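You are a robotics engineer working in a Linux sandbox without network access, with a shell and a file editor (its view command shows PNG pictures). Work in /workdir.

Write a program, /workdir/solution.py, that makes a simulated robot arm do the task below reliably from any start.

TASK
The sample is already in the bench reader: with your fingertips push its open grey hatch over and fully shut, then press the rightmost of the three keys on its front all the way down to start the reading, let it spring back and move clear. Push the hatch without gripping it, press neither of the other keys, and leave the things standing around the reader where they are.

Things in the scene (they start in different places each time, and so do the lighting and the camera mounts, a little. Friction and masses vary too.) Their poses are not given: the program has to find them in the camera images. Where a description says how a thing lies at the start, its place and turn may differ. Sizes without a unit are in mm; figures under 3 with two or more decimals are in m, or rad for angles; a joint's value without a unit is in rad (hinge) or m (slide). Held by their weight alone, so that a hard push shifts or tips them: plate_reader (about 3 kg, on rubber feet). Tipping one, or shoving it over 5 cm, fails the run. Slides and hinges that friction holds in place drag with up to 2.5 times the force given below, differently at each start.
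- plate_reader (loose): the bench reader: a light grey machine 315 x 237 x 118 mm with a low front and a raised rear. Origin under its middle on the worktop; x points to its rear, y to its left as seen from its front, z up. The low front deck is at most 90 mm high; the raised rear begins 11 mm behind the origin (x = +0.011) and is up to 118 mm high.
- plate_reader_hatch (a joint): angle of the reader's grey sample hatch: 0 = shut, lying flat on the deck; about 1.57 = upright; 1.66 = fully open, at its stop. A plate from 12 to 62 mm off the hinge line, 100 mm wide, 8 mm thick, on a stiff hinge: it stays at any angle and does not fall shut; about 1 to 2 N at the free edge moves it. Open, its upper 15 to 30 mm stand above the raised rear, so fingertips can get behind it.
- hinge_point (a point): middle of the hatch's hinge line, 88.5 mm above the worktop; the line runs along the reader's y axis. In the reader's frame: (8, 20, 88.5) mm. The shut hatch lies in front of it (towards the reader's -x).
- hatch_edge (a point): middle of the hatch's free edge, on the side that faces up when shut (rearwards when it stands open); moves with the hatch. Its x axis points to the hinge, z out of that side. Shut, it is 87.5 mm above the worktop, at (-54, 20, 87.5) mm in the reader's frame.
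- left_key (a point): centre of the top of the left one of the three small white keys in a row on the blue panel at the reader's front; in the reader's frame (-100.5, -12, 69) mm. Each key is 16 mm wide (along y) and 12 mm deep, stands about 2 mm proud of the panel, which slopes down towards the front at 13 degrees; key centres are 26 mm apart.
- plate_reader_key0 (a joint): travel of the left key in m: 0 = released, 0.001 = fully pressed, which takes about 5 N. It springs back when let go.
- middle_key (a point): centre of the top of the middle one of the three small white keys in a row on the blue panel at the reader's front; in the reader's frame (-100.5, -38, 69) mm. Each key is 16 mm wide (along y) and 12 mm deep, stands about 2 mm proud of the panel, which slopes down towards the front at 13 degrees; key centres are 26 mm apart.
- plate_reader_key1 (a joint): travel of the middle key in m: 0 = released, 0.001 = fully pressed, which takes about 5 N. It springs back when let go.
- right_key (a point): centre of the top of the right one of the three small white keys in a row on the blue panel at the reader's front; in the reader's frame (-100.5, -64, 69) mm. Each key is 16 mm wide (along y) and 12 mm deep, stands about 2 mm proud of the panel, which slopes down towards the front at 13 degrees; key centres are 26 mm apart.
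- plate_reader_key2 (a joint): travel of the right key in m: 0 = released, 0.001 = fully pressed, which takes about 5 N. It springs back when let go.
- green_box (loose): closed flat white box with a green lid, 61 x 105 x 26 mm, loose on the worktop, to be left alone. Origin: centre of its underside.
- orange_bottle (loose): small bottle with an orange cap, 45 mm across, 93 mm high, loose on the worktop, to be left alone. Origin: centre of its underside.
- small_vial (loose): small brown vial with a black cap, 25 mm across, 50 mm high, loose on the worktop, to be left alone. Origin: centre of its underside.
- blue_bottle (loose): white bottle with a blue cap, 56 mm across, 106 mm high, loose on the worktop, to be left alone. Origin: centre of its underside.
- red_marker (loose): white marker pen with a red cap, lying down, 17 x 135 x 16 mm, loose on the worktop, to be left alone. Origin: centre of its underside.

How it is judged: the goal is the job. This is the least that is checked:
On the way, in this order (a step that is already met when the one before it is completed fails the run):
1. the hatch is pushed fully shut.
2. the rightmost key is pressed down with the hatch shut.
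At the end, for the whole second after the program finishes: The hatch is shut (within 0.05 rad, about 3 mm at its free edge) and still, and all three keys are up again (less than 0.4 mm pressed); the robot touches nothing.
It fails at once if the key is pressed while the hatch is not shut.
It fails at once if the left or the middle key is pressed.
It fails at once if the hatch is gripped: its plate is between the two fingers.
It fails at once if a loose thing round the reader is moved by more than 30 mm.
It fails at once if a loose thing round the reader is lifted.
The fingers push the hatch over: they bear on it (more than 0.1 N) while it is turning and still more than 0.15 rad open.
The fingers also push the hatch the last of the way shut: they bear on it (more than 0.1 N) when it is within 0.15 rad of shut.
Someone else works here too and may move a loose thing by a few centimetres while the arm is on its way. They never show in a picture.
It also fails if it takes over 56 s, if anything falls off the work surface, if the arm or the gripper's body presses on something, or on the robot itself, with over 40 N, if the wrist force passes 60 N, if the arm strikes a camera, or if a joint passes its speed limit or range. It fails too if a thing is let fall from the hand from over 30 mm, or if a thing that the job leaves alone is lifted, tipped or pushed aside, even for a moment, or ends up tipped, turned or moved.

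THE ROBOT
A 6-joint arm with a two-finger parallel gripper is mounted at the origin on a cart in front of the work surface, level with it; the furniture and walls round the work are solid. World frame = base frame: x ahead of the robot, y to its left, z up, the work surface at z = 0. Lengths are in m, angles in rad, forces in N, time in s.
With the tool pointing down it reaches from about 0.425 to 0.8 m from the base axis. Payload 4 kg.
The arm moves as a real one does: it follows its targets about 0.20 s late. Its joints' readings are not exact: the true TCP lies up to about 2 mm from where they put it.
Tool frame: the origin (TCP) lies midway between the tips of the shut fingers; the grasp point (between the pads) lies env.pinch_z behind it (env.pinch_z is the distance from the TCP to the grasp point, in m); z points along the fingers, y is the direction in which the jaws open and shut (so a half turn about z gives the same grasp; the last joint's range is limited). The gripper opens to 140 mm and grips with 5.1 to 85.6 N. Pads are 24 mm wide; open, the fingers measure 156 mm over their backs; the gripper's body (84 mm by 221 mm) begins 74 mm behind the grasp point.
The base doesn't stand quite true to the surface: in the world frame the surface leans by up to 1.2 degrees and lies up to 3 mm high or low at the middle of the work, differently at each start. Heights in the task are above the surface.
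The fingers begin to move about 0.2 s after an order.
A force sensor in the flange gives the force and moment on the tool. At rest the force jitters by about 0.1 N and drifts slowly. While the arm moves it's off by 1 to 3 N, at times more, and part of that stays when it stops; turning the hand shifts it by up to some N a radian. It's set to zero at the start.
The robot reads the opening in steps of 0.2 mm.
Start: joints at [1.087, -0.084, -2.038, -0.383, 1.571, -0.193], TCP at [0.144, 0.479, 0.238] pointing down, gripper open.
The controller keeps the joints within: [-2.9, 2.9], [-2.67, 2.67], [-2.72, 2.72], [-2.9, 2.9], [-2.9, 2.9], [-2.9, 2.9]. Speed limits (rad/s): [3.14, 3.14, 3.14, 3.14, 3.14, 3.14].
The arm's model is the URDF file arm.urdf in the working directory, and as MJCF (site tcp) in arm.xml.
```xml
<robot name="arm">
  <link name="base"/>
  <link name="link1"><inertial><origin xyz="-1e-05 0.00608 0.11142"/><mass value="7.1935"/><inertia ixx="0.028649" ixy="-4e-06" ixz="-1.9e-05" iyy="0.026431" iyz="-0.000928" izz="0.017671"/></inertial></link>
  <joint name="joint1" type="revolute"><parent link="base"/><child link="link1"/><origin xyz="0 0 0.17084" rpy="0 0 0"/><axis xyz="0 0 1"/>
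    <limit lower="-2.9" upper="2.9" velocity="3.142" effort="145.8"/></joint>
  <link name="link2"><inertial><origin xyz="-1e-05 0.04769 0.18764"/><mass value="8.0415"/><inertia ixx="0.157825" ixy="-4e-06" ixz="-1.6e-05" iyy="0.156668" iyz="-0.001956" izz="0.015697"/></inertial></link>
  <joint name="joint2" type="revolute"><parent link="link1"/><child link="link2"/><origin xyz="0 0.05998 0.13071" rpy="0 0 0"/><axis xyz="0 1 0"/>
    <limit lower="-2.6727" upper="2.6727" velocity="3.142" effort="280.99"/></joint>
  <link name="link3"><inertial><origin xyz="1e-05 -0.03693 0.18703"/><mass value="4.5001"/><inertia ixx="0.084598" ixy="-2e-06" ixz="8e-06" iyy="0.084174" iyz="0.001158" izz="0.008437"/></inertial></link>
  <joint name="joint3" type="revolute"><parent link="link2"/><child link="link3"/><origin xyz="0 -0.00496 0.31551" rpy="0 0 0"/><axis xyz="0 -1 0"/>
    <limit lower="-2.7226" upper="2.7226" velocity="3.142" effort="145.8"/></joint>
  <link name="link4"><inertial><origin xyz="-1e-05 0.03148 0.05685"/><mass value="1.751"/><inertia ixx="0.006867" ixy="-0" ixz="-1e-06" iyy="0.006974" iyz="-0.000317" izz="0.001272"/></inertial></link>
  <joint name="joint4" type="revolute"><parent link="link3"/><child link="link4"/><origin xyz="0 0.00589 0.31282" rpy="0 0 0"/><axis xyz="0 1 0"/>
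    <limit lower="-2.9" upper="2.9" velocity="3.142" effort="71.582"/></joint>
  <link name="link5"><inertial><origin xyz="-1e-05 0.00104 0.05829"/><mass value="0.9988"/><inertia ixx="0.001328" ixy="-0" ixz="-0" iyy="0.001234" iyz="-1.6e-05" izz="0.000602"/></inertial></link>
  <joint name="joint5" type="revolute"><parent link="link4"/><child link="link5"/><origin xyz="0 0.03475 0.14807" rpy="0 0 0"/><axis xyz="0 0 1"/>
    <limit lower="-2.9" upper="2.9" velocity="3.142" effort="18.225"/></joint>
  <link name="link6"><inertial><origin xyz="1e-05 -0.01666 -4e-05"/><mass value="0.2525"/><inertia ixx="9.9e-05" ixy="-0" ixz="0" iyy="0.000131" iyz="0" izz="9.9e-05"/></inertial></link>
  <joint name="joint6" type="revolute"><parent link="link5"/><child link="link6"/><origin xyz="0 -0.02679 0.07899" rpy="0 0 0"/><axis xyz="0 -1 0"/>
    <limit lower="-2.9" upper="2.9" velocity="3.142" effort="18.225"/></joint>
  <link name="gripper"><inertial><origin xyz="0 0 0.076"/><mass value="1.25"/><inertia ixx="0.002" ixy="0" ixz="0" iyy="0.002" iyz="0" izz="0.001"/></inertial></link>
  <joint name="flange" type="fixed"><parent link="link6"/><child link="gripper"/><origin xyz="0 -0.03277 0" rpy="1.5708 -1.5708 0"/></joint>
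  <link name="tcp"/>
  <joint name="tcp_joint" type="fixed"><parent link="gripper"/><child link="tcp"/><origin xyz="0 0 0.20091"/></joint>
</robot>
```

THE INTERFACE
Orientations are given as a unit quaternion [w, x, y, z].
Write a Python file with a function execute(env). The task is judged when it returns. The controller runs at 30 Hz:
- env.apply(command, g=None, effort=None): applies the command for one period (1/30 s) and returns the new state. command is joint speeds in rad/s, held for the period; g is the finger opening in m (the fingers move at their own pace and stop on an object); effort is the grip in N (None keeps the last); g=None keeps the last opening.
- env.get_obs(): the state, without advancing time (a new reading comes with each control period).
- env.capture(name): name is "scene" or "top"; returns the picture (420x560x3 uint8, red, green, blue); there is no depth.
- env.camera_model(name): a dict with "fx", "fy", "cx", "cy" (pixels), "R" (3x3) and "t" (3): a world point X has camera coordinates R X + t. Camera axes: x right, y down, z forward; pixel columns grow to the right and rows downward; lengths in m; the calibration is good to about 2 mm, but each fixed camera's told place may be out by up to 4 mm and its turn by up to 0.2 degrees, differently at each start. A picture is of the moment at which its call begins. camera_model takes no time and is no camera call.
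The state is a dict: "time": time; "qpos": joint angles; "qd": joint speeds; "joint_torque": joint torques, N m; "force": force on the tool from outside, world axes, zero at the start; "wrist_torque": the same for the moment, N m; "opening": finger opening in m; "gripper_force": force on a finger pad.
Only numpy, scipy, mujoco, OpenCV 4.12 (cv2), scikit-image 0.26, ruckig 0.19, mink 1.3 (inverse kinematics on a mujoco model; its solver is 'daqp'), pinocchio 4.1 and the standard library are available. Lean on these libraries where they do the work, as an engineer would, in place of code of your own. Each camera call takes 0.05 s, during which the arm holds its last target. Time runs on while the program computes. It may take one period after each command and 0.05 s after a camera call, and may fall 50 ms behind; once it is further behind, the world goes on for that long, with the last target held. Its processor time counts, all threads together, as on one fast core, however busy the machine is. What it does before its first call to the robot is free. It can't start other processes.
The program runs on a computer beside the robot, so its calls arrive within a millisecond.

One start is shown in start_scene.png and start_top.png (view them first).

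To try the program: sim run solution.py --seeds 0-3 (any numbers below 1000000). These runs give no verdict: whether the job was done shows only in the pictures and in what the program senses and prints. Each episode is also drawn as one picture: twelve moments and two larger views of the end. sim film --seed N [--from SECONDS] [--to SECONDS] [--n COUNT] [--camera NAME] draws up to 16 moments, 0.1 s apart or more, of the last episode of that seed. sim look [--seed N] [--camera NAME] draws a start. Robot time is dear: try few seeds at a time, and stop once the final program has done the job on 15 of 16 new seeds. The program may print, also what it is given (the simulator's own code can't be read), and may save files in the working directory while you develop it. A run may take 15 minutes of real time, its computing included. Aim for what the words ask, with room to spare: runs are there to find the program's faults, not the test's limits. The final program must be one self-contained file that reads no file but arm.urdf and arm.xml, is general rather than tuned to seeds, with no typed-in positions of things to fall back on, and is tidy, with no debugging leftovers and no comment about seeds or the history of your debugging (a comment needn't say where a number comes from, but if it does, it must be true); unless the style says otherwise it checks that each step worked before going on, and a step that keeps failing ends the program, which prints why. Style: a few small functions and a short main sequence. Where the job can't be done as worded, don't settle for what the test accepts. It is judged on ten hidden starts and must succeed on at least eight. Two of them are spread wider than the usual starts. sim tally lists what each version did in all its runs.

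View /workdir/start_scene.png

View /workdir/start_top.png

```bash
cd /workdir; ls -la; cat arm.xml; sim --help; nproc
```

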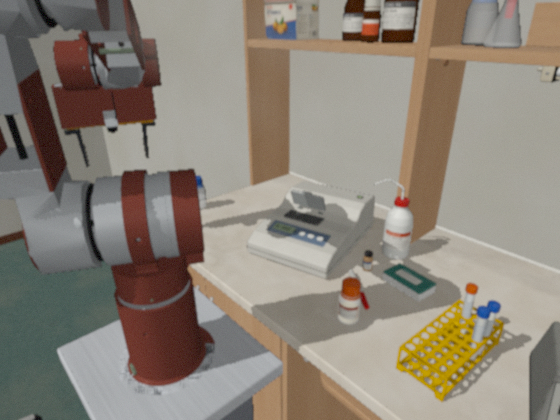

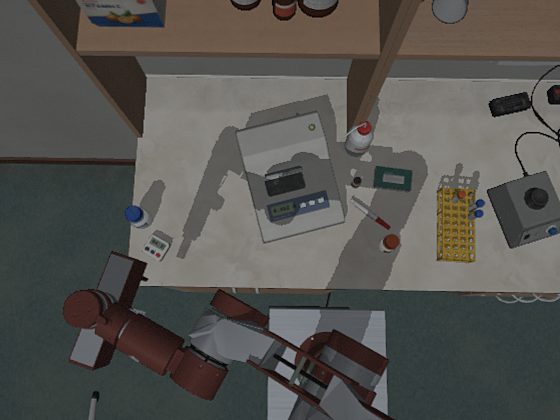

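```text
total 708
drwxr-xr-x  3 agent agent   4096 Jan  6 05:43 .
drwxr-xr-x 23 root  root    4096 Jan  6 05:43 ..
-rw-r--r--  1 agent agent   3069 Jan  1  1970 arm.urdf
-rw-r--r--  1 agent agent   2104 Jan  1  1970 arm.xml
drwxr-xr-x  2 agent agent   4096 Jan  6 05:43 pics
-rw-r--r--  1 agent agent 360579 Jan  1  1970 start_scene.png
-rw-r--r--  1 agent agent 336652 Jan  1  1970 start_top.png
<mujoco model="arm">
  <compiler angle="radian" eulerseq="XYZ"/>
  <worldbody>
    <body name="link1" pos="0 0 0.17084" euler="0 0 0">
      <joint name="joint1" axis="0 0 1" range="-2.9 2.9" armature="2.16"/>
      <inertial pos="-1e-05 0.00608 0.11142" mass="7.1935" fullinertia="0.028649 0.026431 0.017671 -4e-06 -1.9e-05 -0.000928"/>
      <body name="link2" pos="0 0.05998 0.13071" euler="0 0 0">
        <joint name="joint2" axis="0 1 0" range="-2.6727 2.6727" armature="5.34"/>
        <inertial pos="-1e-05 0.04769 0.18764" mass="8.0415" fullinertia="0.157825 0.156668 0.015697 -4e-06 -1.6e-05 -0.001956"/>
        <body name="link3" pos="0 -0.00496 0.31551" euler="0 0 0">
          <joint name="joint3" axis="0 -1 0" range="-2.7226 2.7226" armature="1.9"/>
          <inertial pos="1e-05 -0.03693 0.18703" mass="4.5001" fullinertia="0.084598 0.084174 0.008437 -2e-06 8e-06 0.001158"/>
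          <body name="link4" pos="0 0.00589 0.31282" euler="0 0 0">
            <joint name="joint4" axis="0 1 0" range="-2.9 2.9" armature="0.581"/>
            <inertial pos="-1e-05 0.03148 0.05685" mass="1.751" fullinertia="0.006867 0.006974 0.001272 -0 -1e-06 -0.000317"/>
            <body name="link5" pos="0 0.03475 0.14807" euler="0 0 0">
              <joint name="joint5" axis="0 0 1" range="-2.9 2.9" armature="0.115"/>
              <inertial pos="-1e-05 0.00104 0.05829" mass="0.9988" fullinertia="0.001328 0.001234 0.000602 -0 -0 -1.6e-05"/>
              <body name="link6" pos="0 -0.02679 0.07899" euler="0 0 0">
                <joint name="joint6" axis="0 -1 0" range="-2.9 2.9" armature="0.103"/>
                <inertial pos="1e-05 -0.01666 -4e-05" mass="0.2525" fullinertia="9.9e-05 0.000131 9.9e-05 -0 0 0"/>
                <body name="gripper" pos="0 -0.03277 0" euler="1.5708 -1.5708 0">
                  <inertial pos="0 0 0.076" mass="1.25" diaginertia="0.002 0.002 0.001"/>
                  <site name="tcp" pos="0 0 0.20091"/>
                </body>
              </body>
            </body>
          </body>
        </body>
      </body>
    </body>
  </worldbody>
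</mujoco>usage: sim [-h] {run,look,film,tally} ...

positional arguments:
  {run,look,film,tally}

options:
  -h, --help            show this help message and exit
4
```

```bash
cd /workdir; sim run --help; sim look --help; sim film --help; mkdir -p data; cat > grab.py <<'E'
import numpy as np, pickle, time, os
def execute(env):
    d={}
    for n in ("scene","top"):
        d[n]=[env.capture(n) for _ in range(3)]; d[n+"_m"]=env.camera_model(n)
    d['obs']=env.get_obs()
    print(d['scene_m'],d['top_m'],d['obs'],env.pinch_z, [a for a in dir(env)])
    pickle.dump(d,open(f"data/g_{time.time_ns()}.pkl","wb"))
E
sim run grab.py --seeds 0-1; ls pics data
```

```text
usage: sim run [-h] [--seeds SEEDS] [--film] program

positional arguments:
  program

options:
  -h, --help     show this help message and exit
  --seeds SEEDS
  --film
usage: sim look [-h] [--seed SEED] [--camera CAMERA]

options:
  -h, --help       show this help message and exit
  --seed SEED
  --camera CAMERA
usage: sim film [-h] [--seed SEED] [--from START] [--to STOP] [--n N]
                [--camera CAMERA]

options:
  -h, --help       show this help message and exit
  --seed SEED
  --from START
  --to STOP
  --n N
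  --camera CAMERA
seed 0: ran (1.6 s)
  peaks (forces smoothed over 0.04 s; joint_speed as a share of its limit): {'wrist_N': 0.09, 'joint_speed': 0.0}
  printed:
    {'fx': 393.4367938181483, 'fy': 393.4367938181483, 'cx': 279.400433739686, 'cy': 208.84867473074593, 'R': array([[ 0.74052269, -0.67106239, -0.03607529],
           [-0.31519445, -0.29940687, -0.90055982],
           [ 0.59353063,  0.6782557 , -0.43323272]]), 't': array([-0.2211639 ,  0.26579587,  0.73939185])} {'fx': 506.72038921468953, 'fy': 506.72038921468953, 'cx': 275.15365245251166, 'cy': 204.23140390120224, 'R': array([[-0.00291559, -0.99994712, -0.00986216],
           [-0.97773768,  0.00491976, -0.20977329],
           [ 0.20981071,  0.009031  , -0.97770031]]), 't': array([0.14935295, 0.44868203, 1.33308063])} {'time': 0.3, 'qpos': array([ 1.08650335, -0.07909303, -2.03791984, -0.37862914,  1.57080242,
           -0.19250624]), 'qd': array([-0.00177968,  0.00203632,  0.00142908, -0.00397812, -0.00139234,
            0.0019508 ]), 'joint_torque': array([ 8.27365932e-03, -2.39640708e+01,  2.75865316e+01, -6.13242175e+00,
           -9.42365445e-03,  1.07136062e-02]), 'force': array([-0.12143134, -0.1944632 , -0.0108383 ]), 'wrist_torque': array([ 7.71166109e-05, -4.42210383e-03,  1.46574617e-03]), 'gripper_force': 0.0, 'opening': 0.14041499999999998} 0.0115 ['IKError', '__class__', '__delattr__', '__dict__', '__dir__', '__doc__', '__eq__', '__format__', '__ge__', '__getattribute__', '__getstate__', '__gt__', '__hash__', '__init__', '__init_subclass__', '__le__', '__lt__', '__module__', '__ne__', '__new__', '__reduce__', '__reduce_ex__', '__repr__', '__setattr__', '__sizeof__', '__str__', '__subclasshook__', '__weakref__', 'apply', 'camera_model', 'capture', 'get_obs', 'pinch_z']
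seed 1: ran (1.6 s)
  peaks (forces smoothed over 0.04 s; joint_speed as a share of its limit): {'wrist_N': 0.07, 'joint_speed': 0.0}
  printed:
    {'fx': 393.4367938181483, 'fy': 393.4367938181483, 'cx': 279.400433739686, 'cy': 208.84867473074593, 'R': array([[ 0.74186232, -0.67039199, -0.0146586 ],
           [-0.31205855, -0.325813  , -0.89244908],
           [ 0.59351475,  0.66664868, -0.45090994]]), 't': array([-0.23372728,  0.2803498 ,  0.72058815])} {'fx': 506.72038921468953, 'fy': 506.72038921468953, 'cx': 275.15365245251166, 'cy': 204.23140390120224, 'R': array([[-0.01897313, -0.99980208,  0.00598448],
           [-0.98531623,  0.01768174, -0.1698213 ],
           [ 0.16968188, -0.00911865, -0.9854567 ]]), 't': array([0.13586028, 0.41638687, 1.34690437])} {'time': 0.3, 'qpos': array([ 1.08665624, -0.08383636, -2.03791678, -0.37850924,  1.57083115,
           -0.19250123]), 'qd': array([ 0.00151381, -0.00056701, -0.00068972,  0.00068291, -0.00051886,
            0.00032146]), 'joint_torque': array([ -0.42036418, -25.51329505,  27.71746297,  -6.15308796,
            -0.0707091 ,   0.06269503]), 'force': array([-0.14915067, -0.06864934,  0.03106064]), 'wrist_torque': array([ 0.00365007, -0.00662467,  0.00207788]), 'gripper_force': 0.0, 'opening': 0.14041499999999998} 0.0115 ['IKError', '__class__', '__delattr__', '__dict__', '__dir__', '__doc__', '__eq__', '__format__', '__ge__', '__getattribute__', '__getstate__', '__gt__', '__hash__', '__init__', '__init_subclass__', '__le__', '__lt__', '__module__', '__ne__', '__new__', '__reduce__', '__reduce_ex__', '__repr__', '__setattr__', '__sizeof__', '__str__', '__subclasshook__', '__weakref__', 'apply', 'camera_model', 'capture', 'get_obs', 'pinch_z']
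2 run
data:
g_1799214211278090176.pkl
g_1799214211383496851.pkl

pics:
```

```bash
cd /workdir; for s in 2 3 4 5 6 7 8 9; do sim look --seed $s; done; ls pics; cat > v.py <<'E'
import pickle,glob,cv2,numpy as np
rows=[]
for f in sorted(glob.glob('data/g_*'))[:2]:
    d=pickle.load(open(f,'rb'))
    for n in('top','scene'):
        m=d[n+'_m']; print(n,-m['R'].T@m['t'], np.std(d[n][0].astype(float)-d[n][1]))
    a=cv2.resize(d['top'][0][90:260,200:380],None,fx=4.5,fy=4.5,interpolation=cv2.INTER_CUBIC)
    b=cv2.resize(d['scene'][0][140:310,220:400],None,fx=4.5,fy=4.5,interpolation=cv2.INTER_CUBIC)
    rows.append(np.hstack([a,b]))
cv2.imwrite('o.png',np.vstack(rows)[...,::-1])
E
python3 v.py
```

View /workdir/o.png

```text
picture: /workdir/pics/look_1.png
picture: /workdir/pics/look_2.png
picture: /workdir/pics/look_3.png
picture: /workdir/pics/look_4.png
picture: /workdir/pics/look_5.png
picture: /workdir/pics/look_6.png
picture: /workdir/pics/look_7.png
picture: /workdir/pics/look_8.png
look_1.png
look_2.png
look_3.png
look_4.png
look_5.png
look_6.png
look_7.png
look_8.png
top [0.18430518 0.1407529  1.39721425] 2.048348066239459
scene [-0.16680068 -0.54572643  0.57169217] 3.035604443901923
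top [0.15943418 0.1350986  1.3989478 ] 1.9823364111536057
scene [-0.19129744 -0.57033041  0.55171527] 2.828544405289741
```

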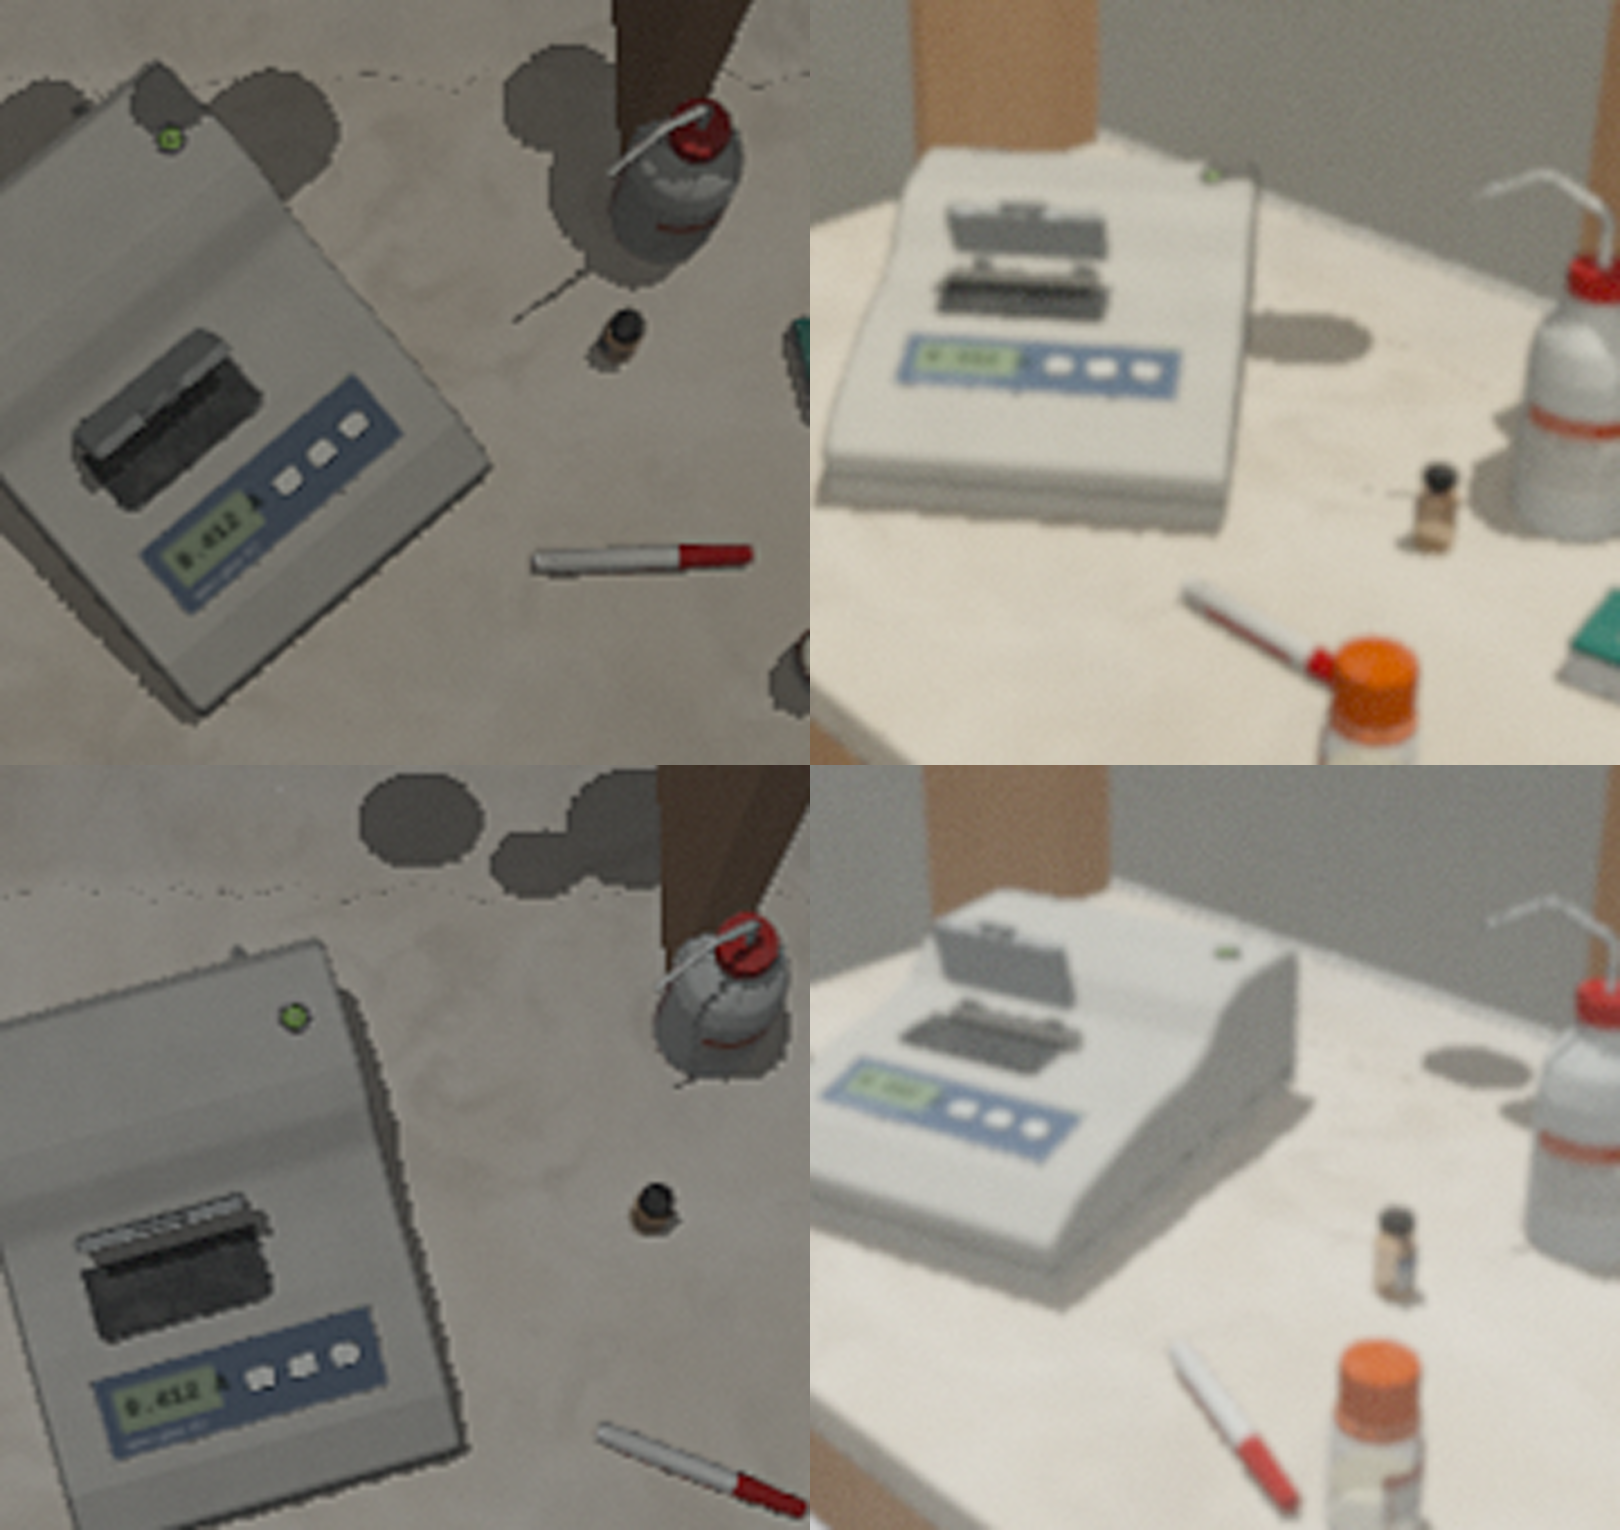

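```bash
cd /workdir; python3 -c "
import cv2,numpy as np
I=[cv2.imread(f'pics/look_{i}.png') for i in range(1,9)];print(I[0].shape)
cv2.imwrite('o.png',np.vstack([np.hstack(I[i:i+2]) for i in (0,2,4,6)]))"
```

View /workdir/o.png

```text
(420, 560, 3)
```

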